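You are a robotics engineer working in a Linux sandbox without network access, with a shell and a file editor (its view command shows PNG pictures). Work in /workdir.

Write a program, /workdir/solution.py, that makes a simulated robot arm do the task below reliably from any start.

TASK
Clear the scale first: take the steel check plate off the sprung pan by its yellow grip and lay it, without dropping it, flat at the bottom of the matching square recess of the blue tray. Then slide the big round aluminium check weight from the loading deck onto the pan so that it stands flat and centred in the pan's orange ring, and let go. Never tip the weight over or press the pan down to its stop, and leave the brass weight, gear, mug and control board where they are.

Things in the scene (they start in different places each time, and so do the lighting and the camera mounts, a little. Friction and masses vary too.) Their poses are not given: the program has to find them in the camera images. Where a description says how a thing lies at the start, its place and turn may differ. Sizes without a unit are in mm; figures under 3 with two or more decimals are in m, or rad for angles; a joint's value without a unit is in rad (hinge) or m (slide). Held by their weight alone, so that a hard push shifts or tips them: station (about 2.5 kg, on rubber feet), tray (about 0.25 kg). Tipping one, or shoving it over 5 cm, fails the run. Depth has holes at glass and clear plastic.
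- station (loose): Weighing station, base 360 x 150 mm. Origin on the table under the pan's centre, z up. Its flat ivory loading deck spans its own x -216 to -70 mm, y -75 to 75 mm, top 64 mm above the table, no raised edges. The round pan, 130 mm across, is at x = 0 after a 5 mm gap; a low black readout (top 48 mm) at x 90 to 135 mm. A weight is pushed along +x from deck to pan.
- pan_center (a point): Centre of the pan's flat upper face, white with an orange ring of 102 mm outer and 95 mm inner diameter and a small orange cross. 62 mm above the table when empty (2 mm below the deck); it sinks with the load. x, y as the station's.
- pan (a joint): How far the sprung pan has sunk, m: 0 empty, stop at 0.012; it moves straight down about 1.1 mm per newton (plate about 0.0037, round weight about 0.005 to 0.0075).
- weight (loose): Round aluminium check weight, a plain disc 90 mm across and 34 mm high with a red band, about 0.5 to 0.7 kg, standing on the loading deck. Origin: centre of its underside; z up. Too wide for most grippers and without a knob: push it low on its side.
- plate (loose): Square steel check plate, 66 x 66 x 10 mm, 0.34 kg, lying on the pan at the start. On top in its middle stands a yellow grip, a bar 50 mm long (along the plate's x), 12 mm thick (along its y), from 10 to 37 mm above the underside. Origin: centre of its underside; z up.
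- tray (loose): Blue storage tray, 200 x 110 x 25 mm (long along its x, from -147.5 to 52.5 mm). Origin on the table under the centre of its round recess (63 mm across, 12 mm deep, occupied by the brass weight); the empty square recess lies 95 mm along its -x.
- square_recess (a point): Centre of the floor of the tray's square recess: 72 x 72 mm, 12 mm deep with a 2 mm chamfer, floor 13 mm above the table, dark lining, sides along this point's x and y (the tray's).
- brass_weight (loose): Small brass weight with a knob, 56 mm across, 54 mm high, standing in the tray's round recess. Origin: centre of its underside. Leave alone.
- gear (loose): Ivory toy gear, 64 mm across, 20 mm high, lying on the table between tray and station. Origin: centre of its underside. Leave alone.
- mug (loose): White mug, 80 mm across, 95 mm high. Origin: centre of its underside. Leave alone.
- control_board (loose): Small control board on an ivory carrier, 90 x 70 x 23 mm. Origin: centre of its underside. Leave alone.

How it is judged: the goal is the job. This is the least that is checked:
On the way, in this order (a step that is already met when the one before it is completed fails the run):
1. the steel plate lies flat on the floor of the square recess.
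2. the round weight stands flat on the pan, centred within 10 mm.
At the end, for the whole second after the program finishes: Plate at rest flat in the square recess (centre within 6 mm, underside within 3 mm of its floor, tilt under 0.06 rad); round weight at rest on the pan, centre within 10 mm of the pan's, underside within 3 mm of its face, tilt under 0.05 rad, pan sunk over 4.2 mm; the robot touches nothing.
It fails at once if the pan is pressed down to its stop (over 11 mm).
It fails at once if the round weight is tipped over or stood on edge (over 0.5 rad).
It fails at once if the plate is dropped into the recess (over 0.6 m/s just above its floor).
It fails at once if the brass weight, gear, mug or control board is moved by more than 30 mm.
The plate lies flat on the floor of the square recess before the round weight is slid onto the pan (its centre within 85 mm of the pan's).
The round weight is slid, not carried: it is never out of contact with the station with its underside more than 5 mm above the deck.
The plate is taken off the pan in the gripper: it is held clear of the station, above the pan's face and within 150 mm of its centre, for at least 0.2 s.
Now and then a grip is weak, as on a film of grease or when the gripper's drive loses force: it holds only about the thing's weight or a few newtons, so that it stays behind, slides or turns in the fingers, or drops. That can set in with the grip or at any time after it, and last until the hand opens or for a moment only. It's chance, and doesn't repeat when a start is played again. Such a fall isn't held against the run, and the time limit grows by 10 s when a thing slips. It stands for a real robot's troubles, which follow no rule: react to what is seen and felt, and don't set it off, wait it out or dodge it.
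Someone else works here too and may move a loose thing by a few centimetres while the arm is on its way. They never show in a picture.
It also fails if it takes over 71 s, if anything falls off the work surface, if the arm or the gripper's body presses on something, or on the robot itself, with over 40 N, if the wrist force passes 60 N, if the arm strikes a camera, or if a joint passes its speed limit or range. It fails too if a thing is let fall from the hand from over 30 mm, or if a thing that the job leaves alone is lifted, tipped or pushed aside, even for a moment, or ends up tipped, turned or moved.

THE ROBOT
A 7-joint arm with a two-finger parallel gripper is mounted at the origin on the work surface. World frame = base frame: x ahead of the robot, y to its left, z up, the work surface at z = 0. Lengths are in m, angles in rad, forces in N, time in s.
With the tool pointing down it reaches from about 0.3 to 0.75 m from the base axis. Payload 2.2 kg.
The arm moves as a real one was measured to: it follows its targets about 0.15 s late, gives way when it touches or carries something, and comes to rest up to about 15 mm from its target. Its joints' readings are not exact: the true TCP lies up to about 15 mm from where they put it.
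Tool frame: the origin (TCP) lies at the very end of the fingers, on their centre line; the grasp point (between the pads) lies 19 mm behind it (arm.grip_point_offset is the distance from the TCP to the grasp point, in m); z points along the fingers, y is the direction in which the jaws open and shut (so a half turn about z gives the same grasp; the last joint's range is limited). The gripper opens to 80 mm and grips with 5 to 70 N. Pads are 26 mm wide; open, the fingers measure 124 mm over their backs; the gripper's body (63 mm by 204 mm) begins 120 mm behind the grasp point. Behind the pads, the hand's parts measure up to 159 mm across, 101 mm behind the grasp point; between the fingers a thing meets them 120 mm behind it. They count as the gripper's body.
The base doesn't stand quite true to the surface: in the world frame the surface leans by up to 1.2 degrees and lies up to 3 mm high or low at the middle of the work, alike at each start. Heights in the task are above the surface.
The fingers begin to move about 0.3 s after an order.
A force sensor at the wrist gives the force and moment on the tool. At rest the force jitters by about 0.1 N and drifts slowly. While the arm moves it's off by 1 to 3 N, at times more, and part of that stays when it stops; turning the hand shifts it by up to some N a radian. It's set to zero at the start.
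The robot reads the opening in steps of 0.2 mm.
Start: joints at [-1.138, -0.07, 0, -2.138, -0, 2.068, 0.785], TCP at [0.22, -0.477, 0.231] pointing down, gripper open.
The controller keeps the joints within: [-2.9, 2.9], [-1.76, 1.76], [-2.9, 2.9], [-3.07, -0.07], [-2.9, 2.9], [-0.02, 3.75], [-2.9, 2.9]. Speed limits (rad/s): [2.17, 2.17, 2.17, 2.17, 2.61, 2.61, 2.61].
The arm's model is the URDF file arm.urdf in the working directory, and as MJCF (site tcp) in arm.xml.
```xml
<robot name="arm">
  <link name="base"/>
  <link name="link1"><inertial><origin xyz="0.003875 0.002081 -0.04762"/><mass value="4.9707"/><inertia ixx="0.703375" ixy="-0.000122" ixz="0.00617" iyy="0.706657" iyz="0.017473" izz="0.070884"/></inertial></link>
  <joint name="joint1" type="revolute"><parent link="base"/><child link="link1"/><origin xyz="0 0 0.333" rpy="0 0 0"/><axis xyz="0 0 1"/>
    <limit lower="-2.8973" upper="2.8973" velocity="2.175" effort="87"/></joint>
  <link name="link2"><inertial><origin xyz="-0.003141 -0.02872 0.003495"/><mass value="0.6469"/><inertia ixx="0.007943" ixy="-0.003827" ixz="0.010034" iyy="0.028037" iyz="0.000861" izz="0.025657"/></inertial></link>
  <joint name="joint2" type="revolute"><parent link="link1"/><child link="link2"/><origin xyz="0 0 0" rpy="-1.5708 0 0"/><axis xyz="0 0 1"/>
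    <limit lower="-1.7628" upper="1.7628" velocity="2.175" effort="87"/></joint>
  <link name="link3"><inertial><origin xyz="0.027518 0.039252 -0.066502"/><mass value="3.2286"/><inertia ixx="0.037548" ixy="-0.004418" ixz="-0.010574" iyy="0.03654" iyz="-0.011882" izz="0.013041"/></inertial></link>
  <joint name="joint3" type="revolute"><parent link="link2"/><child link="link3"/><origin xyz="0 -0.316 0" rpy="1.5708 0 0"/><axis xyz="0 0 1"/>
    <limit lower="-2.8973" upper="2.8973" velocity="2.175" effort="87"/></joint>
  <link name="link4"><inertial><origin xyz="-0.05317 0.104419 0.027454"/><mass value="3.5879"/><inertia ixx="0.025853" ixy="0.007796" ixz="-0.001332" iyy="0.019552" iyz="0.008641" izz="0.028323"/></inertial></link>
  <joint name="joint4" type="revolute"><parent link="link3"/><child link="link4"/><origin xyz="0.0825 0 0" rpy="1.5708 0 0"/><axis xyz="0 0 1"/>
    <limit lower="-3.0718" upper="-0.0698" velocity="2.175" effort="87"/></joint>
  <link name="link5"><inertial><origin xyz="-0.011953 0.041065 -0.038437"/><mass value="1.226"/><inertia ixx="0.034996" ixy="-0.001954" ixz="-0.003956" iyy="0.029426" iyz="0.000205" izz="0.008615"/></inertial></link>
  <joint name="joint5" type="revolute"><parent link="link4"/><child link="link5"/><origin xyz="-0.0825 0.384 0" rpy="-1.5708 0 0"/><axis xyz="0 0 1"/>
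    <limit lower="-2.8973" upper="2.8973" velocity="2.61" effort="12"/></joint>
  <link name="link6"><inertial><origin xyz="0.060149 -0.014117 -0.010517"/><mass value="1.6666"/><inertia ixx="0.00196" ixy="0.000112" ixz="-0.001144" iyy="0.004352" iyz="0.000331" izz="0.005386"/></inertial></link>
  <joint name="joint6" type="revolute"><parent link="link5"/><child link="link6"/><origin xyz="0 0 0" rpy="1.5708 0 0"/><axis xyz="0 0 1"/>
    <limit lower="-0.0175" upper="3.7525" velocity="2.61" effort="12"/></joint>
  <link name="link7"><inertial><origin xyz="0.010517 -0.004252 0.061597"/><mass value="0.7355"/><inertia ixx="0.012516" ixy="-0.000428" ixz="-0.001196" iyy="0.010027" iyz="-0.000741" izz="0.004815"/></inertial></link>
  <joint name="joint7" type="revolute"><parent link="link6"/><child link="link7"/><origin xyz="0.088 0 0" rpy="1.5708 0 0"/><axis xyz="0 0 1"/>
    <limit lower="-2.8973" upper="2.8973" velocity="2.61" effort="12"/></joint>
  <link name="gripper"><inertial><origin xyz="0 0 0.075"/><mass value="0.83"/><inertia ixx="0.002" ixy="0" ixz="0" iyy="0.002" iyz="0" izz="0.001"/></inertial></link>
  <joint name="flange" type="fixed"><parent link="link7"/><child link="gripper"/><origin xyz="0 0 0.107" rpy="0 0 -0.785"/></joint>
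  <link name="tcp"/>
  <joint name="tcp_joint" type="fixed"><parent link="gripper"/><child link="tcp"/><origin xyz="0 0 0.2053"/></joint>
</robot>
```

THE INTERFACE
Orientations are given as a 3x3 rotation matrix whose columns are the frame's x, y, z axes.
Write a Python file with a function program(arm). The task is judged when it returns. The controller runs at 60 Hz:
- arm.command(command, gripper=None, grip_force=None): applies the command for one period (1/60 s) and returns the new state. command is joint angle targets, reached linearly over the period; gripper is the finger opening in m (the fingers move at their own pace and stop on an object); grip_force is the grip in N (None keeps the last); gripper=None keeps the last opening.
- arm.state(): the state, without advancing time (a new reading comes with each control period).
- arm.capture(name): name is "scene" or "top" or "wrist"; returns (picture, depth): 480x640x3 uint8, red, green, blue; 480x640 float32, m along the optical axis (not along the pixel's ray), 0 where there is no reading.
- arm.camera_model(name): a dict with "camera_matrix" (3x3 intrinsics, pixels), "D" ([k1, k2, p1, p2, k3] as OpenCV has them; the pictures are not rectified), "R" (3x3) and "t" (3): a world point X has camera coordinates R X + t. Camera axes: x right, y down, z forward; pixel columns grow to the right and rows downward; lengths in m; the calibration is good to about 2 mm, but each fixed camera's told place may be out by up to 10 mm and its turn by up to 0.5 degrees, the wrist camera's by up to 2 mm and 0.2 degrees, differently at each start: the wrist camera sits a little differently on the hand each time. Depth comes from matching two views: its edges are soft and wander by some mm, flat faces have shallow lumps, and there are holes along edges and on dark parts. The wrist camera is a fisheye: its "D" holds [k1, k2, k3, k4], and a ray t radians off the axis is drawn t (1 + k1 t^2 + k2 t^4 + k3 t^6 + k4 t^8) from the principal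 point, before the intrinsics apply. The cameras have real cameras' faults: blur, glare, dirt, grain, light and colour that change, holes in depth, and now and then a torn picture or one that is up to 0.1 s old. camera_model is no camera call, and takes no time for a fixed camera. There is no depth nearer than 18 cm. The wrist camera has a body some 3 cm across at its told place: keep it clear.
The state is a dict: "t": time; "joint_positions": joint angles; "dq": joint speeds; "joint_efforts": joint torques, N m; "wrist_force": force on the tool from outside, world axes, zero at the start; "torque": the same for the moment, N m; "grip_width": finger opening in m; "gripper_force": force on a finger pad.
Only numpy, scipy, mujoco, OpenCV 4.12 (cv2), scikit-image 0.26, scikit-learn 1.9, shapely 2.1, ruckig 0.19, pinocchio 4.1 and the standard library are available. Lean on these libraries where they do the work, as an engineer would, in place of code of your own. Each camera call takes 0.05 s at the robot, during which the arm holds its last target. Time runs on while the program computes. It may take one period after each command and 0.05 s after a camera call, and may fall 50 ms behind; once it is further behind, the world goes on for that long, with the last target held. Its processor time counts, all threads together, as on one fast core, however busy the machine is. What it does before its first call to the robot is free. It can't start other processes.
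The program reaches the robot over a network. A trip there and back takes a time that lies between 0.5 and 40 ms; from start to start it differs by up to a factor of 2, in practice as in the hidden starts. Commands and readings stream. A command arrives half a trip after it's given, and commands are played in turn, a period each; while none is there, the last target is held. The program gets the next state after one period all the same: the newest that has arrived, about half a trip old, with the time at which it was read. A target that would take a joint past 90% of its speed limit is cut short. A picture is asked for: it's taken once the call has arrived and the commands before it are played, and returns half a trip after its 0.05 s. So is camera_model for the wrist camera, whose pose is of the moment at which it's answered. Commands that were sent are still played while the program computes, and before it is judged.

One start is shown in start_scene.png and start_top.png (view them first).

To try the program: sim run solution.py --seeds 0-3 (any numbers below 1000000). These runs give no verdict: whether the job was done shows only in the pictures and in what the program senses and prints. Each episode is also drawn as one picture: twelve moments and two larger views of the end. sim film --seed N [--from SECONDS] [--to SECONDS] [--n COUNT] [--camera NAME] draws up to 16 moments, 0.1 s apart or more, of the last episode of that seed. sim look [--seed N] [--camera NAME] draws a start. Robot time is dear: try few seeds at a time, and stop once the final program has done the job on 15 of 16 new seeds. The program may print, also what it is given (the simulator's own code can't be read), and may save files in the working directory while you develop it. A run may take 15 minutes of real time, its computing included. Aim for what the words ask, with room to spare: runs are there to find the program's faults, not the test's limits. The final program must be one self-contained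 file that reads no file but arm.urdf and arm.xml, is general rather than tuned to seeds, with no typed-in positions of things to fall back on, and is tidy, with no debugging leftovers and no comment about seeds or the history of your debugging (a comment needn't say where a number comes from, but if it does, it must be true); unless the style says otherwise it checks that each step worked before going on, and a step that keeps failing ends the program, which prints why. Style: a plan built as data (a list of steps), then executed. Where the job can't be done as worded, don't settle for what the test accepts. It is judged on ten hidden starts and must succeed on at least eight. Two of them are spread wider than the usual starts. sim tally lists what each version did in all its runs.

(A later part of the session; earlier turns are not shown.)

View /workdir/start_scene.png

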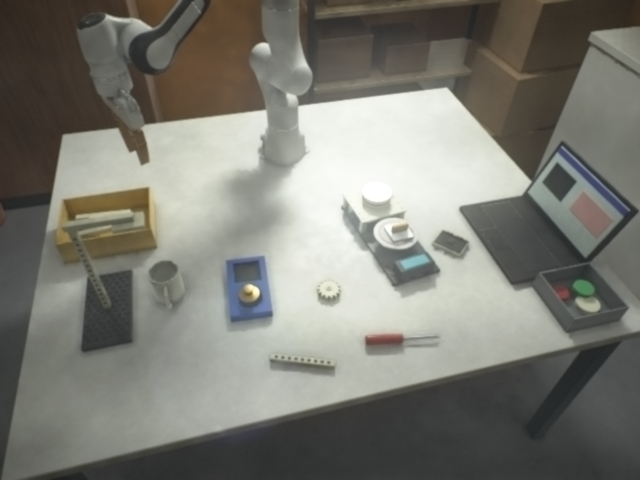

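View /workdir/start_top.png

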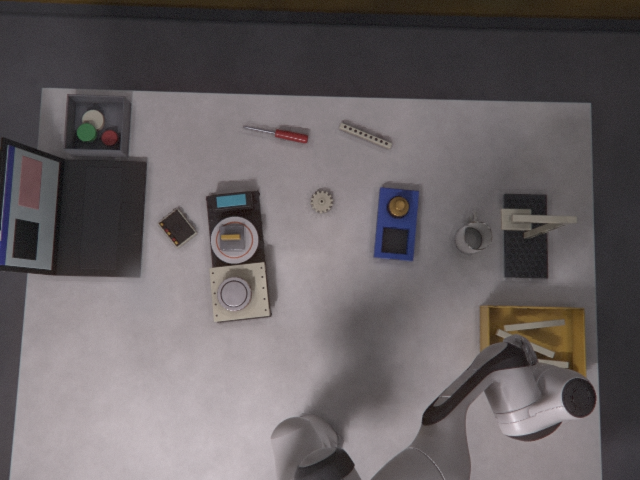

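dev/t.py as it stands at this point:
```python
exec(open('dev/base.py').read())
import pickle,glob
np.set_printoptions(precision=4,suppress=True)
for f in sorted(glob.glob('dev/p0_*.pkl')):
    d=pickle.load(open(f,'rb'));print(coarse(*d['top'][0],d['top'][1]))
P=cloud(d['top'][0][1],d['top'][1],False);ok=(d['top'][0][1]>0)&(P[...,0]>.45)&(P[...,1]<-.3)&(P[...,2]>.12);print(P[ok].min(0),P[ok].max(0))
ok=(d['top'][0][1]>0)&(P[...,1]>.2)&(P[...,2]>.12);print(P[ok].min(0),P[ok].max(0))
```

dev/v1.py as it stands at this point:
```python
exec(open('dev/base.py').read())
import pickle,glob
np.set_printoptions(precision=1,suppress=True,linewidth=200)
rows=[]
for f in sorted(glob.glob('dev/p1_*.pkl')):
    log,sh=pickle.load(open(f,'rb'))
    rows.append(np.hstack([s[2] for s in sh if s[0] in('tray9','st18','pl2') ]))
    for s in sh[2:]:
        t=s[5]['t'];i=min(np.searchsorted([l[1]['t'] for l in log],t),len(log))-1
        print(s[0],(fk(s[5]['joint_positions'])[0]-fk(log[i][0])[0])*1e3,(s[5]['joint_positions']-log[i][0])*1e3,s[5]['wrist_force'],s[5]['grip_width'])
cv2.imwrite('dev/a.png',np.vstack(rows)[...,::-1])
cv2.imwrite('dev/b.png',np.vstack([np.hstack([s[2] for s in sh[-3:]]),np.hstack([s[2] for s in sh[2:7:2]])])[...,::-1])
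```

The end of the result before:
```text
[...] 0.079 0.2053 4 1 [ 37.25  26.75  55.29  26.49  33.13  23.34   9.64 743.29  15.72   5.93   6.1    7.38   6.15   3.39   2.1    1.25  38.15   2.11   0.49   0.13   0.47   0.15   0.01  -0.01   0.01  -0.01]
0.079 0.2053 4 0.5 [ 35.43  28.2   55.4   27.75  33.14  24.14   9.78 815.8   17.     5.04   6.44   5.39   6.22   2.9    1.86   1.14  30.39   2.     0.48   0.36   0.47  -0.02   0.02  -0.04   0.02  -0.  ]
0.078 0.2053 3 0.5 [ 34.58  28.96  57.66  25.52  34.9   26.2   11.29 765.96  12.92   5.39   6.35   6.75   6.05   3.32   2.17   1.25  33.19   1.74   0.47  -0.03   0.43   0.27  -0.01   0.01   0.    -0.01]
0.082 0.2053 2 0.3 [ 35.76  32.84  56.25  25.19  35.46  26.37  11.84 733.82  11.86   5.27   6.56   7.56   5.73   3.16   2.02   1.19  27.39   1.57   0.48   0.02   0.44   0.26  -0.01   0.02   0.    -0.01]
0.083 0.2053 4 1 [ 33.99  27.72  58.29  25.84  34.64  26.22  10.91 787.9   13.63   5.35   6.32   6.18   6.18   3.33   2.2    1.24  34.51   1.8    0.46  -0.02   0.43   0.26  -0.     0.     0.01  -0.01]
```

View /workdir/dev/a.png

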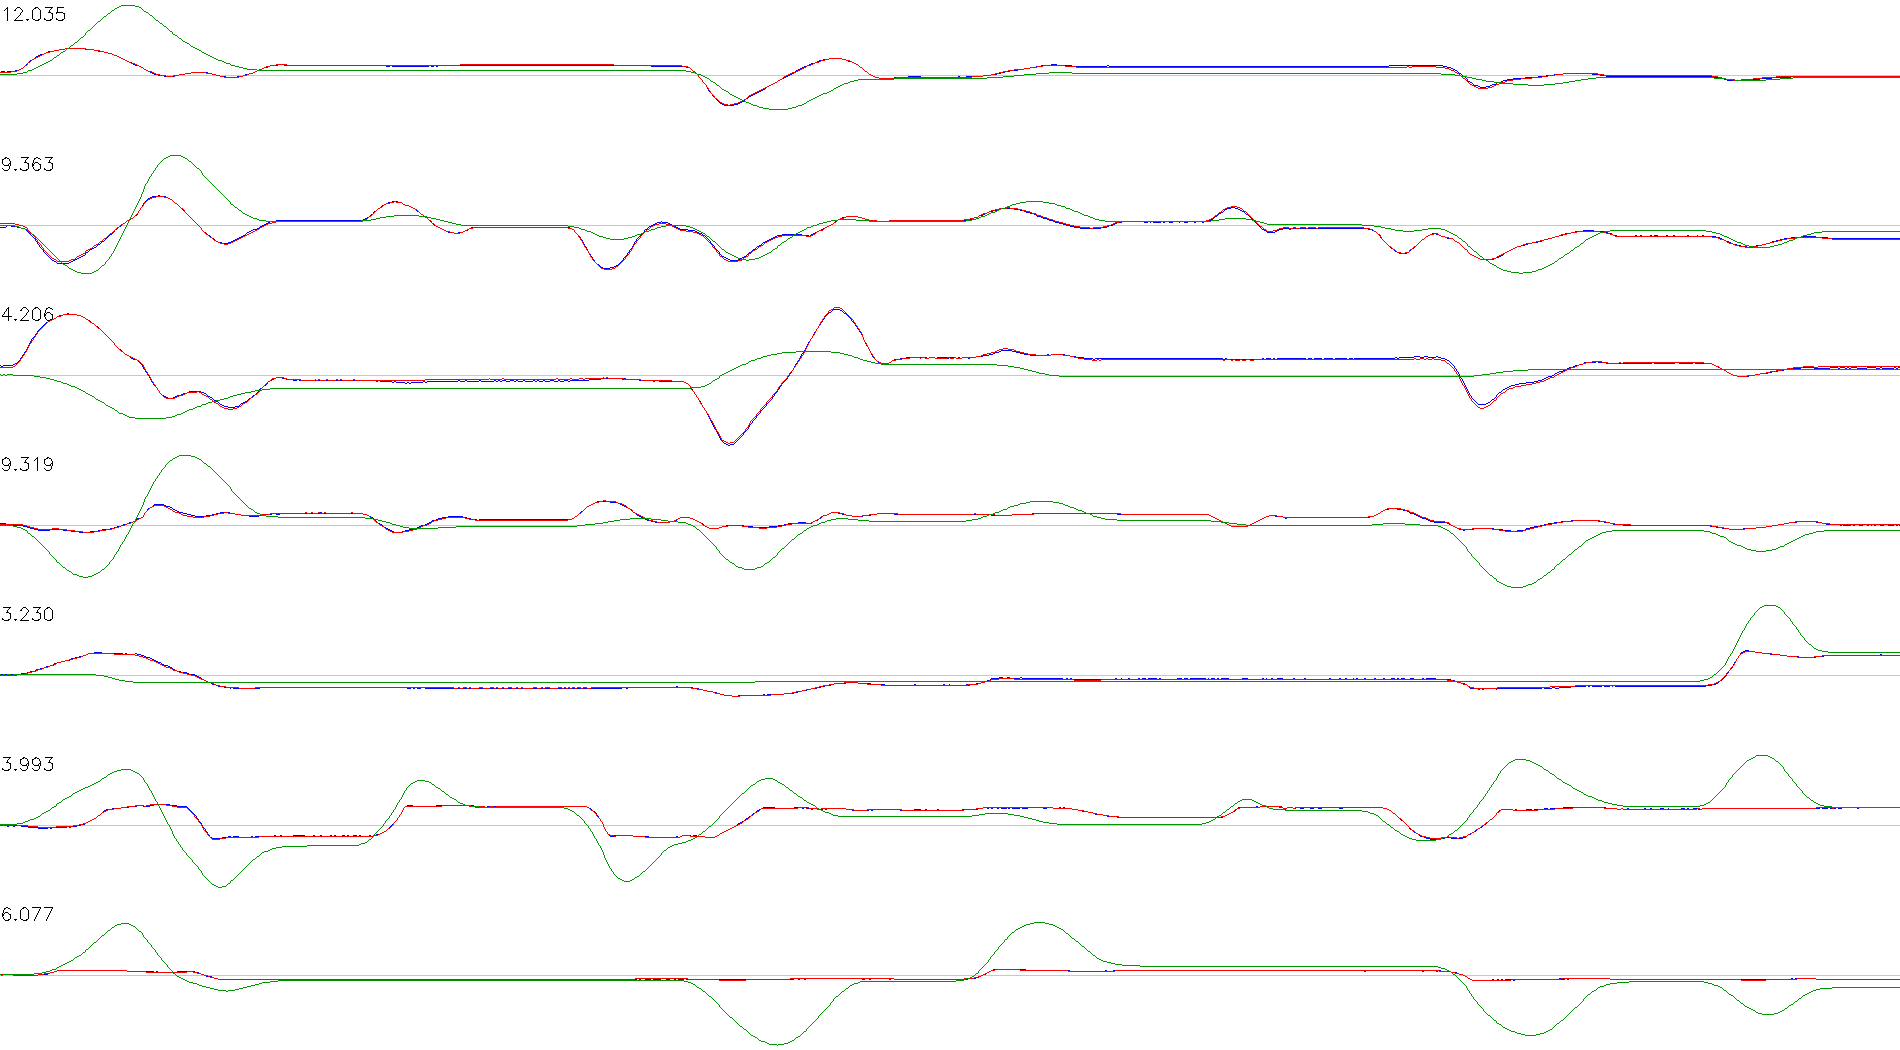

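```bash
cd /workdir; cat > dev/ctl.py <<'E'
exec(open('dev/base.py').read())
from collections import deque
np.set_printoptions(precision=2,suppress=True,linewidth=220)
KQ=np.array([40,30,50,25,35,25,10.]);KX=np.r_[[750.]*3,[15.]*3];DQ=np.array([5.5,6.3,6.3,6,3.3,2,1.2]);DX=np.r_[[37.]*3,[2.]*3];FR=np.array([1,1.6,.85,.75,.47,.8,.37])
def jf(m,d):
    J=np.zeros((6,7));mujoco.mj_jacBody(m,d,J[:3],J[3:],m.body('gripper').id);return J
class Mock:
    def __init__(s,seed,q):
        r=np.random.default_rng(seed);m=s.m=mujoco.MjModel.from_xml_path('arm.xml');m.opt.timestep=1/480;m.opt.gravity[:]=0;m.opt.integrator=mujoco.mjtIntegrator.mjINT_IMPLICITFAST
        m.dof_solimp[:,:2]=[.999,.9999];m.dof_solref[:,0]=.005;m.dof_frictionloss[:]=FR*r.uniform(.8,1.2,7);m.dof_damping[:]=DQ;s.bias=r.normal(0,.15,7)*FR
        s.d=mujoco.MjData(m);s.d.qpos[:]=q;s.buf=deque([q.copy()]*(3+seed%3));s.prev=q.copy();s.load=-3.3*(seed%2)
    def command(s,c):
        s.buf.append(c.copy());c=s.buf.popleft();m,d=s.m,s.d
        for i in range(8):
            mujoco.mj_step1(m,d);J=jf(m,d);e=s.prev+(c-s.prev)*(i+1)/8-d.qpos
            d.qfrc_applied[:]=KQ*e+J.T@(KX*(J@e)-DX*(J@d.qvel))+s.bias+J[2]*s.load;mujoco.mj_step2(m,d)
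        s.prev=c;return d.qpos.copy()
def run(seed,ff,fe,e0,ki,kp,sat,v0=.01):
    p=np.array([.5,.2,.18]);R=down(0);q=ik(p,R,np.array([.3,0,0,-2.1,0,2.1,.8]),20);a=Mock(seed,q)
    hist=deque([q]*5,5);I=np.zeros(7);vp=np.zeros(7);qm=q;out=[];tr=[]
    for dp,yaw,T in [([0,0,0],0,.3),([.03,-.35,0],.4,1.8),([0,0,-.1],.4,1),([.004,-.003,0],.42,.4),([0,0,-.04],.42,1.5),([0,0,.08],.4,.8),([-.2,0,0],-.3,1.5),([.15,-.04,0],-.3,4)]:
        n=int(T*60);p0=p;R0=R;p=p+dp;R=down(yaw);r=cv2.Rodrigues(R@R0.T)[0];E=[]
        for i in range(1,n+61):
            u=min(i/n,1);u=u**3*(10-15*u+6*u*u);qn=ik(p0+(p-p0)*u,cv2.Rodrigues(r*u)[0]@R0,q,2);v=(qn-q)*60;acc=(v-vp)*60;vp=v;q=qn
            e=hist[-4]-qm;hist.append(q)
            fk(q);mujoco.mj_comPos(M,X);mujoco.mj_crb(M,X);J=jf(M,X);Ma=np.zeros(7);mujoco.mj_mulM(M,X,Ma,acc)
            K=np.diag(KQ)+J.T@(KX[:,None]*J)
            I=I+ki*DT*(K@np.clip(e,-sat,sat))
            tau=DQ*v+J.T@(DX*(J@v))+Ma+FR*np.clip(ff*np.tanh(v/v0)+fe*np.tanh(e/e0),-1,1)+I
            qm=a.command(q+kp*e+np.linalg.solve(K,tau))
            x,A=fk(qm);y,B=fk(hist[-5]);E.append([np.linalg.norm(x-y)*1e3,np.linalg.norm(cv2.Rodrigues(A@B.T)[0])*1e3])
        E=np.array(E);out.append(np.r_[E[:n+4,0].max(),E[n+4,0],E[n+18,0],E[n+30:,0].max(),E[n+18,1]])
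    return np.array(out)[1:]
if __name__=='__main__':
  from multiprocessing import Pool
  import itertools
  def f(c):
    o=np.array([run(s,*c) for s in range(4)]);return c,o.mean((0,1)),o.max((0,1))
  with Pool(4) as P:
    res=P.map(f,list(itertools.product([.7,.9],[0,.4,.7],[.001,.003],[1.5,3],[0,.4],[.005])))
  for r in sorted(res,key=lambda r:r[1][:4].sum()):print(*r)
E
time OMP_NUM_THREADS=1 python3 dev/ctl.py
```

```text
(0.9, 0.7, 0.003, 1.5, 0.4, 0.005) [3.19 1.1  1.06 1.   2.28] [6.63 1.79 1.76 1.75 7.08]
(0.9, 0.4, 0.001, 1.5, 0.4, 0.005) [3.28 1.08 1.07 1.02 2.03] [6.73 1.83 1.83 1.7  7.37]
(0.9, 0.4, 0.003, 1.5, 0.4, 0.005) [3.25 1.1  1.07 1.04 2.3 ] [6.62 2.1  1.91 1.75 5.14]
(0.9, 0.7, 0.001, 1.5, 0.4, 0.005) [3.41 1.15 0.99 0.92 2.34] [7.02 2.28 2.29 2.08 5.64]
(0.9, 0.7, 0.001, 1.5, 0, 0.005) [3.38 1.18 1.09 1.01 2.33] [7.02 2.69 2.37 2.37 7.95]
(0.9, 0, 0.001, 1.5, 0.4, 0.005) [3.15 1.21 1.18 1.14 4.63] [ 6.77  2.87  2.87  2.84 13.16]
(0.9, 0, 0.003, 1.5, 0.4, 0.005) [3.15 1.21 1.18 1.14 4.63] [ 6.77  2.87  2.87  2.84 13.16]
(0.7, 0.7, 0.001, 1.5, 0.4, 0.005) [3.53 1.34 1.03 0.91 2.58] [7.31 2.5  2.29 1.79 7.11]
(0.7, 0.4, 0.003, 1.5, 0.4, 0.005) [3.38 1.21 1.16 1.12 2.84] [6.69 2.64 2.57 2.43 6.14]
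(0.9, 0.4, 0.003, 1.5, 0, 0.005) [3.18 1.29 1.25 1.16 2.84] [6.7  3.84 3.57 3.2  8.89]
(0.7, 0.7, 0.001, 1.5, 0, 0.005) [3.57 1.21 1.14 1.03 2.8 ] [7.21 2.66 2.27 2.18 7.95]
(0.9, 0.7, 0.003, 1.5, 0, 0.005) [3.21 1.34 1.25 1.17 2.64] [ 6.61  3.67  3.    2.58 10.43]
(0.7, 0.7, 0.003, 1.5, 0, 0.005) [3.36 1.28 1.26 1.17 3.23] [ 6.63  3.06  2.97  2.32 11.03]
(0.9, 0.4, 0.003, 3, 0.4, 0.005) [3.79 1.27 1.15 0.92 2.74] [6.67 3.2  2.82 1.92 8.81]
(0.9, 0.4, 0.001, 1.5, 0, 0.005) [3.26 1.39 1.32 1.24 2.38] [6.67 3.57 3.14 3.05 8.46]
(0.7, 0.4, 0.001, 1.5, 0, 0.005) [3.38 1.32 1.29 1.23 3.16] [ 6.92  2.92  2.91  2.6  11.6 ]
(0.9, 0.7, 0.001, 3, 0.4, 0.005) [3.89 1.42 1.09 0.85 1.86] [7.06 2.91 2.73 1.61 7.13]
(0.7, 0.7, 0.003, 1.5, 0.4, 0.005) [3.49 1.42 1.27 1.19 2.55] [6.95 2.71 2.43 2.07 6.92]
(0.7, 0.4, 0.003, 1.5, 0, 0.005) [3.34 1.4  1.37 1.26 3.57] [6.58 3.7  3.65 2.82 8.44]
(0.9, 0.4, 0.001, 3, 0.4, 0.005) [3.83 1.44 1.21 0.99 2.13] [6.86 2.82 2.76 2.3  6.68]
(0.9, 0.7, 0.003, 3, 0.4, 0.005) [3.9  1.44 1.21 0.98 2.52] [6.77 2.88 2.61 1.77 6.7 ]
(0.7, 0.7, 0.001, 3, 0.4, 0.005) [4.19 1.43 1.1  0.83 2.73] [7.62 3.03 3.12 2.03 8.82]
(0.7, 0.4, 0.001, 1.5, 0.4, 0.005) [3.54 1.43 1.35 1.26 2.76] [7.12 2.66 2.66 2.66 7.53]
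(0.9, 0.7, 0.001, 3, 0, 0.005) [4.12 1.46 1.19 0.86 2.34] [7.1  3.76 3.46 2.   6.13]
(0.7, 0.4, 0.003, 3, 0.4, 0.005) [3.96 1.41 1.24 1.11 2.78] [6.85 3.22 2.59 2.14 8.65]
(0.9, 0, 0.001, 3, 0.4, 0.005) [4.   1.41 1.31 1.14 5.22] [ 6.56  3.51  3.46  2.95 16.64]
(0.9, 0, 0.003, 3, 0.4, 0.005) [4.   1.41 1.31 1.14 5.22] [ 6.56  3.51  3.46  2.95 16.64]
(0.9, 0.7, 0.003, 3, 0, 0.005) [4.1  1.5  1.27 1.   2.69] [ 7.58  4.28  3.56  2.44 11.77]
(0.9, 0.4, 0.001, 3, 0, 0.005) [3.88 1.5  1.38 1.13 2.99] [ 6.68  4.48  4.36  2.8  13.23]
(0.7, 0.4, 0.001, 3, 0.4, 0.005) [4.02 1.55 1.34 1.07 2.84] [7.31 3.13 2.58 2.16 8.04]
(0.7, 0.7, 0.001, 3, 0, 0.005) [4.19 1.69 1.27 0.91 3.21] [7.46 3.65 3.26 1.89 7.96]
(0.7, 0.7, 0.003, 3, 0, 0.005) [4.11 1.7  1.37 1.1  2.72] [7.91 4.97 3.33 2.14 9.02]
(0.9, 0.4, 0.003, 3, 0, 0.005) [4.12 1.57 1.45 1.18 3.29] [ 8.33  4.52  4.38  2.89 13.37]
(0.7, 0.7, 0.003, 3, 0.4, 0.005) [4.15 1.67 1.38 1.15 3.36] [7.2  3.5  2.78 2.17 8.95]
(0.7, 0.4, 0.003, 3, 0, 0.005) [4.23 1.64 1.44 1.12 3.78] [ 9.    6.24  4.02  2.83 14.14]
(0.7, 0, 0.001, 1.5, 0.4, 0.005) [3.65 1.65 1.62 1.67 6.53] [ 6.59  3.14  3.14  3.73 17.46]
(0.7, 0, 0.003, 1.5, 0.4, 0.005) [3.65 1.65 1.62 1.67 6.53] [ 6.59  3.14  3.14  3.73 17.46]
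(0.7, 0.4, 0.001, 3, 0, 0.005) [4.16 1.69 1.51 1.29 3.45] [ 8.57  4.96  3.94  2.8  11.51]
(0.9, 0, 0.001, 1.5, 0, 0.005) [3.79 1.98 1.95 1.87 7.38] [ 6.99  5.35  5.35  4.74 15.91]
(0.9, 0, 0.003, 1.5, 0, 0.005) [3.79 1.98 1.95 1.87 7.38] [ 6.99  5.35  5.35  4.74 15.91]
(0.7, 0, 0.001, 3, 0.4, 0.005) [4.48 1.85 1.69 1.72 7.49] [ 6.62  4.16  4.16  4.19 17.37]
(0.7, 0, 0.003, 3, 0.4, 0.005) [4.48 1.85 1.69 1.72 7.49] [ 6.62  4.16  4.16  4.19 17.37]
(0.7, 0, 0.001, 1.5, 0, 0.005) [4.32 2.32 2.28 2.26 9.39] [ 6.91  4.88  4.88  4.88 21.72]
(0.7, 0, 0.003, 1.5, 0, 0.005) [4.32 2.32 2.28 2.26 9.39] [ 6.91  4.88  4.88  4.88 21.72]
(0.7, 0, 0.001, 3, 0, 0.005) [4.7  2.53 2.34 2.29 9.62] [ 7.13  6.85  6.59  5.16 22.12]
(0.7, 0, 0.003, 3, 0, 0.005) [4.7  2.53 2.34 2.29 9.62] [ 7.13  6.85  6.59  5.16 22.12]
(0.9, 0, 0.001, 3, 0, 0.005) [5.23 2.46 2.25 1.98 7.75] [ 8.35  6.36  6.07  4.71 20.91]
(0.9, 0, 0.003, 3, 0, 0.005) [5.23 2.46 2.25 1.98 7.75] [ 8.35  6.36  6.07  4.71 20.91]

real	0m15.554s
user	0m59.627s
sys	0m0.116s
```

```bash
cd /workdir; cat > dev/vision.py <<'E'
# ---------------------------------------------------------------- poses

def pose(position=(0, 0, 0), rotation=np.eye(3)):
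    """A 4x4 pose."""
    matrix = np.eye(4)
    matrix[:3, :3], matrix[:3, 3] = rotation, position
    return matrix


def shift(x=0.0, y=0.0, z=0.0, yaw=0.0):
    c, s = np.cos(yaw), np.sin(yaw)
    return pose((x, y, z), [[c, -s, 0], [s, c, 0], [0, 0, 1]])


def frame(origin, normal, heading):
    """The pose with z along `normal` and x as near to `heading` as can be."""
    z = normal / np.linalg.norm(normal)
    y = np.cross(z, heading)
    y /= np.linalg.norm(y)
    return pose(origin, np.column_stack([np.cross(y, z), y, z]))


def relative(base, other):
    return np.linalg.solve(base, other)


def local(base, points):
    return (points - base[:3, 3]) @ base[:3, :3]


def turn_between(a, b):
    """The rotation vector, in world axes, that turns pose a into pose b."""
    return Rotation.from_matrix(b[:3, :3] @ a[:3, :3].T).as_rotvec()


def tilt(relative_pose):
    return np.arccos(np.clip(relative_pose[2, 2], -1, 1))


def fit_plane(points, tolerance):
    """Centre and upward normal of the plane that most of the points lie in."""
    trios = points[np.random.default_rng(0).integers(len(points), size=(60, 3))]
    normals = np.cross(trios[:, 1] - trios[:, 0], trios[:, 2] - trios[:, 0])
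    lengths = np.linalg.norm(normals, axis=1, keepdims=True)
    normals = np.where(lengths > 1e-9, normals / np.maximum(lengths, 1e-9), [1.0, 0, 0])
    close = abs(points @ normals.T - (normals * trios[:, 0]).sum(1)) < tolerance
    inliers = close[:, close.sum(0).argmax()]
    for _ in range(2):
        centre = points[inliers].mean(0)
        spread = points[inliers] - centre
        normal = np.linalg.eigh(spread.T @ spread)[1][:, 0]
        inliers = abs((points - centre) @ normal) < tolerance
    return centre, normal * np.sign(normal[2])


# ---------------------------------------------------------------- the things' shapes

def box(x, y, length, width):
    """Signed distance to a rectangle about the origin."""
    return np.maximum(abs(x) - length / 2, abs(y) - width / 2)


def tray_outline(x, y):
    body = box(x - 0.0475, y, 0.200, 0.110)
    return np.maximum(body, -box(x, y, 0.074, 0.074))


@dataclass(frozen=True)
class Face:
    """A flat upper face of a thing, in the thing's own frame."""
    outline: Callable       # signed distance to its edge
    span: tuple             # x from, x to, half width
    z: float
    play: float = 0.005     # how far its height may be from z


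@dataclass(frozen=True)
class Shape:
    name: str
    faces: tuple
    base: float = 0.0       # usual height of the origin above the table
    round: bool = False
    blue: bool = False


# The tray's frame is put at the floor of the square recess, the station's under the pan.
TRAY = Shape("tray", (Face(tray_outline, (-0.0525, 0.1475, 0.055), 0.012),), base=0.013, blue=True)
STATION = Shape("station", (
    Face(lambda x, y: box(x + 0.143, y, 0.146, 0.150), (-0.216, -0.070, 0.075), DECK_TOP),
    Face(lambda x, y: np.hypot(x, y) - 0.065, (-0.065, 0.065, 0.065), PAN_TOP - 0.004, 0.007)))
WEIGHT = Shape("round weight", (
    Face(lambda x, y: np.hypot(x, y) - WEIGHT_RADIUS, (-0.045, 0.045, 0.045), 0.034, 0.009),),
    base=DECK_TOP - 0.004, round=True)
PLATE = Shape("plate", (
    Face(lambda x, y: box(x, y, 0.066, 0.066), (-0.033, 0.033, 0.033), PLATE_TOP, 0.003),
    Face(lambda x, y: box(x, y, 0.050, GRIP_THICKNESS), (-0.025, 0.025, 0.006), GRIP_TOP, 0.003)))


# ---------------------------------------------------------------- vision

def grid(x_from, x_to, half_width, pitch):
    return np.meshgrid(np.arange(x_from, x_to + pitch / 2, pitch),
                       np.arange(-half_width, half_width + pitch / 2, pitch))


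class View:
    """One colour and depth picture, with the table as it lies in that picture.

    Things are found by their upper faces: a ray through a face's plane ends on the plane
    inside the outline, passes below it outside, and tells nothing if it is stopped above.
    """

    def __init__(self, picture, depth, model, camera, fisheye):
        self.depth = cv2.medianBlur(depth, 3)
        self.matrix, self.distortion = model["camera_matrix"], model["D"]
        self.camera, self.fisheye = camera, fisheye
        self.noise = 0.0025 if fisheye else 0.007
        rows, columns = np.mgrid[2:480:5, 2:640:5].reshape(2, -1)
        self.cloud, seen = self.points(rows, columns)
        low = (abs(self.cloud[:, 2]) < 0.05) & (np.hypot(*self.cloud[:, :2].T) < 0.9)
        if low.sum() < 300:
            raise Failure("the table isn't seen")
        centre, normal = fit_plane(self.cloud[low][::3], self.noise)
        self.table = frame(centre, normal, [1, 0, 0])
        bare = abs(local(self.table, self.cloud)[:, 2]) < self.noise
        white = np.median(picture[rows[seen][bare], columns[seen][bare]], axis=0)
        self.colour = cv2.transform(picture.astype(np.float32), np.diag(1 / np.maximum(white, 1)))

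    def points(self, rows, columns):
        """World points of those pixels that have a depth, and which pixels these are."""
        depth = self.depth[rows, columns]
        seen = depth > 0
        if not seen.any():
            return np.empty((0, 3)), seen
        pixels = np.column_stack([columns, rows])[seen, None].astype(float)
        undistort = cv2.fisheye.undistortPoints if self.fisheye else cv2.undistortPoints
        rays = np.insert(undistort(pixels, self.matrix, self.distortion)[:, 0], 2, 1, axis=1)
        return (rays * depth[seen, None]) @ self.camera[:3, :3].T + self.camera[:3, 3], seen

    def sample(self, plane, x, y):
        """Along the rays through a plane's points (x, y): height over it of what's seen, and colour."""
        seen = relative(self.camera, plane)
        spots = x[..., None] * seen[:3, 0] + y[..., None] * seen[:3, 1] + seen[:3, 3]
        distance = np.maximum(spots[..., 2], 1e-3)
        rays = spots[..., :2] / distance[..., None]
        if self.fisheye:
            pixels = cv2.fisheye.distortPoints(rays.reshape(-1, 1, 2), self.matrix, self.distortion)
        else:
            pixels = cv2.projectPoints(spots.reshape(-1, 3), np.zeros(3), np.zeros(3),
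                                       self.matrix, self.distortion)[0]
        pixels = pixels.reshape(rays.shape).astype(np.float32)
        depth = cv2.remap(self.depth, pixels, None, cv2.INTER_NEAREST)
        rise = local(plane, self.camera[:3, 3])[2] * (1 - depth / distance)
        return np.where(depth > 0, rise, np.nan), cv2.remap(self.colour, pixels, None, cv2.INTER_NEAREST)

    def on_table(self, thing):
        """The pose on the table under `thing`, with its heading."""
        up = self.table[:3, 2]
        return frame(thing[:3, 3] - up * local(self.table, thing[:3, 3])[2], up, thing[:3, 0])

    def search(self, shape, near, reach, swing):
        """The best match of a level shape within `reach` m and `swing` rad of the pose `near`."""
        pitch, rim = (0.003 if reach < 0.1 else 0.005), 0.012
        z = np.mean([face.z for face in shape.faces])
        band = max(abs(face.z - z) + face.play for face in shape.faces) + self.noise - 0.002
        x_from, x_to = min(f.span[0] for f in shape.faces), max(f.span[1] for f in shape.faces)
        middle = (x_from + x_to) / 2
        size = pitch * np.ceil((np.hypot(x_to - middle, shape.faces[0].span[2]) + rim) / pitch)
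        plane = self.on_table(near) @ shift(middle, 0, shape.base + z)
        rise, colour = self.sample(plane, *grid(-size - reach, size + reach, size + reach, pitch))
        on = abs(rise) < band
        if shape.blue:
            on &= colour[..., 2] > 1.2 * colour[..., 0]
        evidence = np.where(on, 1, np.where(rise < band, -1, 0)).astype(np.float32)
        x, y = grid(-size, size, size, pitch)
        best = (-np.inf, None)
        for yaw in [0.0] if shape.round else np.arange(-swing, swing + 0.01, 0.1):
            c, s = np.cos(yaw), np.sin(yaw)
            edge = np.min([f.outline(c * x + s * y + middle, c * y - s * x) for f in shape.faces], axis=0)
            inside, around = edge < 0, (edge > 0) & (edge < rim)
            template = (inside / inside.sum() - around / around.sum()).astype(np.float32)
            _, score, _, cell = cv2.minMaxLoc(cv2.matchTemplate(evidence, template, cv2.TM_CCORR))
            if score > best[0]:
                best = (score, shift(*(np.array(cell) * pitch - reach), yaw=yaw))
        if best[0] < 0.7:
            raise Failure(f"the {shape.name} isn't seen")
        return plane @ best[1] @ shift(-middle, 0, -z)

    def trace(self, face, thing):
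        """A face's measured height error and the points of its edge, in the frame `thing`."""
        pitch, margin = 0.001, 0.012
        x, y = grid(face.span[0] - margin, face.span[1] + margin, face.span[2] + margin, pitch)
        edge = face.outline(x, y)
        rise, _ = self.sample(thing @ shift(z=face.z), x, y)
        level = (edge < -0.002) & (abs(rise) < face.play + self.noise)
        if level.sum() < 60:
            return None, np.empty((0, 2))
        error = np.median(rise[level])
        rise, _ = self.sample(thing @ shift(z=face.z + error), x, y)
        near = np.ones((3, 3), np.uint8)
        on = cv2.morphologyEx((abs(rise) < EDGE_DROP).astype(np.uint8), cv2.MORPH_OPEN, near)
        off = cv2.dilate((rise < -1.5 * EDGE_DROP).astype(np.uint8), near, iterations=3)
        rim = (on > cv2.erode(on, near)) & (off > 0) & (abs(edge) < 0.007)
        return error, np.column_stack([x[rim], y[rim]])

    def refine(self, shape, thing):
        """Fit a shape's edges, starting from the pose `thing`."""
        for _ in range(2):
            errors, edges = zip(*(self.trace(face, thing) for face in shape.faces))
            if errors[0] is None or sum(map(len, edges)) < 60:
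                raise Failure(f"the {shape.name}'s edges aren't seen")

            def misfit(guess):
                c, s = np.cos(guess[2]), np.sin(guess[2])
                moved = [(points - guess[:2]) @ [[c, -s], [s, c]] for points in edges]
                gaps = [face.outline(*points.T) + guess[3] for face, points in zip(shape.faces, moved)]
                return np.concatenate(gaps + [0.1 * guess[:2], [0.005 * guess[2], guess[3] - 0.001]])

            fit = least_squares(misfit, np.zeros(4), loss="soft_l1", f_scale=0.0007,
                                x_scale=[0.001, 0.001, 0.02, 0.001], ftol=1e-4, max_nfev=15)
            thing = thing @ shift(*fit.x[:2], errors[0], fit.x[2])
        self.dbg=(shape.name,[len(e) for e in edges],np.mean(abs(fit.fun) < 0.002).round(2),(fit.x*1e3).round(1),edges)
        if np.mean(abs(fit.fun) < 0.002) < 0.65:
            raise Failure(f"the {shape.name}'s edges don't fit its shape")
        return thing

    def find(self, shape, near, reach=0.07, swing=0.4):
        return self.refine(shape, self.search(shape, near, reach, swing))

    def patch(self, centre, radius):
        """World points of all pixels that see something within `radius` of `centre`."""
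        x, y = grid(-1.3 * radius, 1.3 * radius, 1.3 * radius, 0.0015)
        plane = pose(centre)
        rise, _ = self.sample(plane, x, y)
        eye = local(plane, self.camera[:3, 3])
        spots = np.dstack([x, y, np.zeros_like(x)])
        spots = (spots + (eye - spots) * (rise / eye[2])[..., None]).reshape(-1, 3)
        return spots[np.linalg.norm(spots, axis=1) < radius] + centre

    def find_plate(self, near):
        """The plate by its yellow grip, wherever and however tilted it lies; nearest to `near` first."""
        red, green, blue = cv2.split(cv2.blur(self.colour, (3, 3)))
        yellow = (blue < 0.78 * green) & (green > 0.72 * red) & (green < 1.15 * red)
        count, labels, stats, _ = cv2.connectedComponentsWithStats(yellow.astype(np.uint8))
        rows, columns = np.nonzero(yellow)
        blobs = []
        for label in np.flatnonzero((stats[:, 4] > 80) & (stats[:, 4] < 5000)):
            own = labels[rows, columns] == label
            points, _ = self.points(rows[own], columns[own])
            if len(points) > 60 and np.ptp(points, axis=0).max() < 0.09:
                blobs.append(points)
        for points in sorted(blobs, key=lambda p: np.linalg.norm(p.mean(0) - near[:3, 3]))[:4]:
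            around = self.patch(points.mean(0), 0.042)
            around = around[around[:, 2] < np.percentile(points[:, 2], 80) - 0.008]
            if len(around) < 200:
                continue
            face = frame(*fit_plane(around, 0.0015), [1, 0, 0])
            bar = local(face, points)
            bar = bar[abs(bar[:, 2] - (GRIP_TOP - PLATE_TOP)) < 0.004, :2]
            if len(bar) < 40:
                continue
            along = np.linalg.eigh(np.cov(bar.T))[1][:, 1]
            if 0.035 < np.ptp(bar @ along) < 0.06:
                guess = face @ shift(*bar.mean(0), -PLATE_TOP, np.arctan2(along[1], along[0]))
                return self.refine(PLATE, self.level_if_flat(guess))
        raise Failure("the plate isn't seen lying grip up")

    def level_if_flat(self, thing):
        """Take a tilt too slight to be measured as none."""
        if tilt(relative(self.table, thing)) > 0.05:
            return thing
        return frame(thing[:3, 3], self.table[:3, 2], thing[:3, 0])
E
cat > dev/head.py <<'E'
from collections import Counter, deque
from dataclasses import dataclass
from typing import Callable

import cv2
import mujoco
import numpy as np
from scipy.optimize import least_squares
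from scipy.spatial.transform import Rotation

# Sizes of the things, m.
DECK_TOP, PAN_TOP = 0.064, 0.062
PLATE_TOP, GRIP_TOP, GRIP_THICKNESS = 0.010, 0.037, 0.012
WEIGHT_RADIUS = 0.045
EDGE_DROP = 0.003

class Failure(Exception):
    pass

E
cat > dev/tv.py <<'E'
exec(open('dev/head.py').read());exec(open('dev/vision.py').read())
import pickle,glob,time
cv2.setNumThreads(1)
np.set_printoptions(precision=1,suppress=True,linewidth=220)
def mk(img,z,c,fish): return View(img,z,c,np.linalg.inv(pose(c['t'],c['R'])),fish)
def show(T): return np.r_[T[:3,3]*1e3,np.degrees(np.arctan2(T[1,0],T[0,0]))]
def tile(v,shape,T,fi=0):
    f=shape.faces[fi];cx=(f.span[0]+f.span[1])/2;h=max(f.span[1]-cx,f.span[2])+.012
    x,y=np.meshgrid(np.linspace(cx-h,cx+h,380),np.linspace(-h,h,380));dz=v.trace(f,T)[0] or 0
    r,c=v.sample(T@shift(z=f.z+dz),x,y);c=np.clip(c*200,0,255).astype(np.uint8);e=f.outline(x,y);c[(abs(e)<h/380)&((np.indices(e.shape).sum(0)//6)%2==0)]=(255,0,0)
    for p in v.trace(f,T)[1]: c[int((p[1]+h)/2/h*379.5),int((p[0]-cx+h)/2/h*379.5)]=(0,255,0)
    return c
if __name__=='__main__':
  for f in sorted(glob.glob('dev/p0_*.pkl')):
    d=pickle.load(open(f,'rb'));t=time.process_time();v=mk(*d['top'][0],d['top'][1],False)
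    print([show(v.search(s,shift(.5),.4,np.pi)) for s in (STATION,TRAY)],time.process_time()-t)
  tiles=[]
  for f in sorted(glob.glob('dev/p1_*.pkl')):
    log,sh=pickle.load(open(f,'rb'));v=mk(*sh[0][2:5],False);st,tr=[v.search(s,shift(.5),.4,np.pi) for s in (STATION,TRAY)];print('top',show(st),show(tr))
    for s in sh:
        if s[1]!='wrist':continue
        t=time.process_time();v=mk(*s[2:5],True);print(s[0],round(time.process_time()-t,3))
        for shape,fn in [(TRAY,lambda:v.find(TRAY,tr)),(STATION,lambda:v.find(STATION,st)),(WEIGHT,lambda:v.find(WEIGHT,st@shift(-.14))),(PLATE,lambda:v.find_plate(st))]:
            t=time.process_time()
            try:
                T=fn();print('   ',show(T),*v.dbg[:4],round(time.process_time()-t,3))
                if (s[0],shape.name) in [('tray9','tray'),('st18','plate'),('pl2','plate'),('wt','round weight'),('st18','station')]:tiles.append(tile(v,shape,T,int(shape is STATION)))
            except Failure as e: print('   ',e)
  tiles+=[tiles[0]*0]*15
  cv2.imwrite('dev/a.png',np.vstack([np.hstack(tiles[i:i+5]) for i in (0,5,10)])[...,::-1])
E
OMP_NUM_THREADS=1 python3 dev/tv.py
```

View /workdir/dev/a.png

```text
[array([660.7, 114.8,   3.7, -19.6]), array([ 520.9, -187.2,   22.7,    9.1])] 0.08638855000000001
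[array([ 617.4, -165.8,   -5.5,   14.8]), array([560.2, 292. ,   4.9,  -2.4])] 0.07102920200000001
[array([ 579.9, -185.5,    4. ,    3.3]), array([561.6, 121.6,  11.1, -13.9])] 0.06254344199999995
[array([612.8, 191.9,  -1.4, -13.8]), array([ 581.5, -148.4,   16.6,  -13.8])] 0.06051762000000005
[array([ 559.1, -260.8,   -5.7,   -8.1]), array([546.4, 276.4,  -0.2, -13.9])] 0.06102012999999995
[array([642.6, 136.7, -15.8, -13.9]), array([471.4, -43.6,   2.5, -13.9])] 0.060644739999999975
top [612.8 186.9  -1.9 -13.8] [ 581.5 -153.4   16.1  -13.8]
tray16 0.004
    [ 574.7 -160.9   15.4  -13.9] tray [1089] 0.95 [ 0.  -0.  -0.2  1.2] 0.02
    [598.4 174.5 -10.9 -12.6] station [566, 525] 0.88 [ 0.  -0.1 -0.9  1. ] 0.026
    [467.7 208.3  52.1 -13.8] round weight [373] 0.9 [ 1.3 -1.   0.   1.1] 0.008
    [ 601.7  173.8   47.6 -161. ] plate [220, 141] 0.96 [ 0.1 -0.  -2.9  0.7] 0.013
tray9 0.003
    [ 574.1 -158.2   15.5  -13.8] tray [1019] 0.98 [-0.1 -0.  -0.3  0.9] 0.017
    [597.3 176.5 -10.  -12.3] station [436, 395] 0.91 [-0.   0.2  0.9  0.7] 0.027
    [467.5 209.7  52.9 -13.8] round weight [235] 0.92 [-0.3  1.7 -0.   0.2] 0.008
    the plate isn't seen lying grip up
st18 0.002
    [ 587.8 -153.2   21.1  -14. ] tray [1053] 0.9 [0.1 0.  0.7 0.5] 0.017
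    [611.7 182.8  -0.7 -12.8] station [559, 518] 0.97 [-0.  -0.   0.2  2. ] 0.026
    [481.  216.9  61.3 -13.8] round weight [243] 0.99 [-0.  -0.   0.   1.7] 0.007
    [ 614.   181.7   57.7 -161. ] plate [291, 116] 1.0 [0.  0.  1.9 1.6] 0.011
pl 0.003
    [ 586.4 -155.2   19.8  -13.8] tray [1014] 0.9 [ 0.   0.1 -0.1  0.4] 0.017
    [610.4 180.7  -2.1 -12.6] station [411, 416] 0.95 [-0.   0.   0.2  1.9] 0.025
    the round weight isn't seen
    [ 613.1  180.1   56.3 -160.2] plate [223, 124] 0.98 [-0.  -0.2  4.1  1.2] 0.011
pl2 0.002
    [ 586.4 -154.4   19.6  -13.8] tray [922] 0.92 [ 0.   0.  -0.9  0.3] 0.017
    [609.9 181.3  -2.1 -12.6] station [411, 409] 0.95 [-0.1 -0.   0.7  1.7] 0.025
    the round weight isn't seen
    [ 612.7  180.5   56.3 -160.5] plate [210, 124] 0.99 [-0.   0.1  3.1  1.1] 0.011
wt 0.002
    the tray isn't seen
    [611.5 191.5   2.9 -12.6] station [700, 341] 0.99 [-0.  -0.1 -0.5  1.7] 0.026
    [479.5 225.1  65.1 -13.8] round weight [346] 1.0 [-0.  -0.1  0.   2.1] 0.007
    the plate isn't seen lying grip up
wt2 0.002
    [ 588.1 -141.4   21.7  -13.7] tray [838] 0.94 [-0.   0.1 -0.4  0. ] 0.018
    [610.2 194.5   3.1 -12.3] station [642, 520] 0.98 [-0.  -0.   0.2  1.7] 0.025
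    [478.1 227.5  65.5 -13.8] round weight [346] 1.0 [ 0.1 -0.  -0.   2.1] 0.007
    [ 612.7  193.3   61.4 -160.3] plate [264, 130] 0.97 [-0.1  0.  -2.4  0.9] 0.01
top [ 579.9 -185.5    4.2    3.3] [561.6 121.6  11.2 -13.9]
tray16 0.003
    [570.4 125.9  14.8 -10.3] tray [1070] 0.87 [-0.   0.   0.3  1.5] 0.019
    [ 599.9 -177.2   11.1    4.1] station [331, 503] 0.93 [0.1 0.  0.1 1.6] 0.026
    [ 460.4 -186.7   74.3    3.4] round weight [359] 0.94 [ 0.1 -0.2 -0.   1.8] 0.007
    [ 601.2 -177.4   69.3   48.1] plate [258, 132] 0.99 [0.  0.1 0.7 0.8] 0.011
tray9 0.003
    [569.3 128.   14.4 -10.1] tray [1040] 0.87 [ 0.   0.1 -0.5  1.3] 0.017
    [ 599.4 -175.5   10.     3.6] station [228, 358] 0.96 [ 0.  -0.   1.4  1. ] 0.027
    [ 460.1 -184.1   73.1    3.4] round weight [254] 0.91 [ 0.1 -0.5 -0.   1.3] 0.008
    the plate isn't seen lying grip up
st18 0.002
    [559.4 117.5   8.  -10.2] tray [1063] 0.86 [ 0.1 -0.  -0.   0.4] 0.018
    [ 588.3 -185.7    7.1    4.3] station [531, 524] 0.89 [0.  0.  0.5 2.4] 0.027
    [ 449.1 -195.2   71.9    3.4] round weight [356] 0.97 [ 0.   0.  -0.   2.2] 0.008
    [ 590.2 -185.3   65.4   48.4] plate [302, 122] 0.99 [-0.1  0.1  2.4  1.7] 0.011
pl 0.003
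    [559.  116.6   7.2 -10. ] tray [860] 0.9 [0.1 0.1 1.1 0.4] 0.017
    [ 587.  -186.8    6.2    4.2] station [396, 416] 0.91 [-0.  -0.1  0.   2.2] 0.026
    the round weight isn't seen
    [ 589.6 -185.8   64.5   48.8] plate [223, 130] 0.98 [ 0.  -0.   4.4  1.4] 0.012
pl2 0.003
    [558.8 116.8   7.2  -9.8] tray [836] 0.94 [ 0.  -0.   0.3  0. ] 0.017
    [ 587.  -186.3    6.1    4.4] station [396, 414] 0.88 [-0.  -0.  -0.4  2.2] 0.026
    the round weight isn't seen
    [ 589.4 -185.3   64.4   48.5] plate [203, 126] 0.99 [ 0.1  0.  -0.3  1.3] 0.012
wt 0.003
    [556.7 122.5   9.   -9.9] tray [814] 0.86 [ 0.   0.  -1.   0.1] 0.017
    [ 585.9 -180.3    7.5    4.5] station [684, 315] 0.99 [ 0.  -0.1 -0.2  2. ] 0.026
    [ 446.  -190.4   72.6    3.4] round weight [352] 1.0 [-0.1 -0.1  0.   2.3] 0.007
    the plate isn't seen lying grip up
wt2 0.003
    [554.9 123.3   8.2  -9.9] tray [1030] 0.91 [ 0.  -0.   0.7  0.2] 0.018
    [ 584.6 -180.     7.7    4.3] station [649, 520] 0.96 [ 0.  -0.  -0.2  2. ] 0.028
    [ 445.  -190.    73.     3.4] round weight [350] 1.0 [-0.  -0.1  0.   2.3] 0.008
    [ 586.7 -179.1   65.9   48.4] plate [267, 126] 1.0 [-0.  -0.1  0.5  0.9] 0.011
top [ 617.4 -165.7   -5.8   14.8] [560.2 292.    5.   -2.4]
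tray16 0.003
    [582.7 278.8  11.4  -1.9] tray [1018] 0.92 [-0.  -0.  -1.4  1.4] 0.018
    the station isn't seen
    the round weight isn't seen
    the plate isn't seen lying grip up
tray9 0.002
    [580.8 280.3  11.2  -1.6] tray [1004] 0.92 [ 0.1  0.1 -1.   0.9] 0.017
    the station isn't seen
    the round weight isn't seen
    the plate isn't seen lying grip up
st18 0.002
    [566.  268.2   0.5  -1.8] tray [1047] 0.84 [-0.1 -0.   1.4  0.2] 0.017
    [ 633.8 -188.9    6.    16.8] station [553, 526] 0.97 [0.  0.  1.4 2. ] 0.026
    [ 478.7 -221.4   71.6   14.8] round weight [258] 0.97 [0.  0.1 0.  1.6] 0.007
    [ 626.1 -183.3   64.1  161.4] plate [296, 118] 1.0 [0.1 0.  1.2 1.7] 0.011
pl 0.003
    [567.1 267.5  -0.2  -1.3] tray [1039] 0.84 [ 0.1 -0.   0.9  0.3] 0.017
    [ 634.9 -189.1    5.2   17. ] station [466, 499] 0.91 [-0.1  0.2  1.2  2. ] 0.026
    the round weight isn't seen
    [ 627.8 -183.8   63.3  161.3] plate [271, 122] 1.0 [-0.3 -0.2 -6.9  1.4] 0.012
pl2 0.003
    [566.4 268.2   0.1  -1.7] tray [1015] 0.76 [ 0.1  0.   0.7 -0.1] 0.017
    [ 634.6 -188.4    5.1   17. ] station [455, 472] 0.95 [-0.1  0.   0.3  1.8] 0.026
    the round weight isn't seen
    [ 627.2 -183.    63.3  161.4] plate [246, 128] 1.0 [ 0.2 -0.1  4.   1. ] 0.011
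wt 0.003
    the tray isn't seen
    [ 630.4 -182.9    6.    17.2] station [694, 228] 0.97 [-0.  -0.4 -2.4  1.7] 0.026
    [ 475.5 -216.4   72.2   14.8] round weight [354] 1.0 [ 0.1 -0.   0.   2.1] 0.007
    the plate isn't seen lying grip up
wt2 0.002
    [560.2 273.6  -0.3  -1.3] tray [684] 0.91 [-0.  -0.   3.4  0.1] 0.017
    [ 629.8 -182.7    5.9   17.1] station [676, 351] 0.99 [-0.   0.   1.2  1.9] 0.026
    [ 474.7 -215.7   72.4   14.8] round weight [348] 1.0 [-0.   0.  -0.   2.2] 0.007
    [ 621.7 -177.2   64.   162.4] plate [246, 88] 0.98 [-0.7 -0.  -0.5  0.9] 0.011
```

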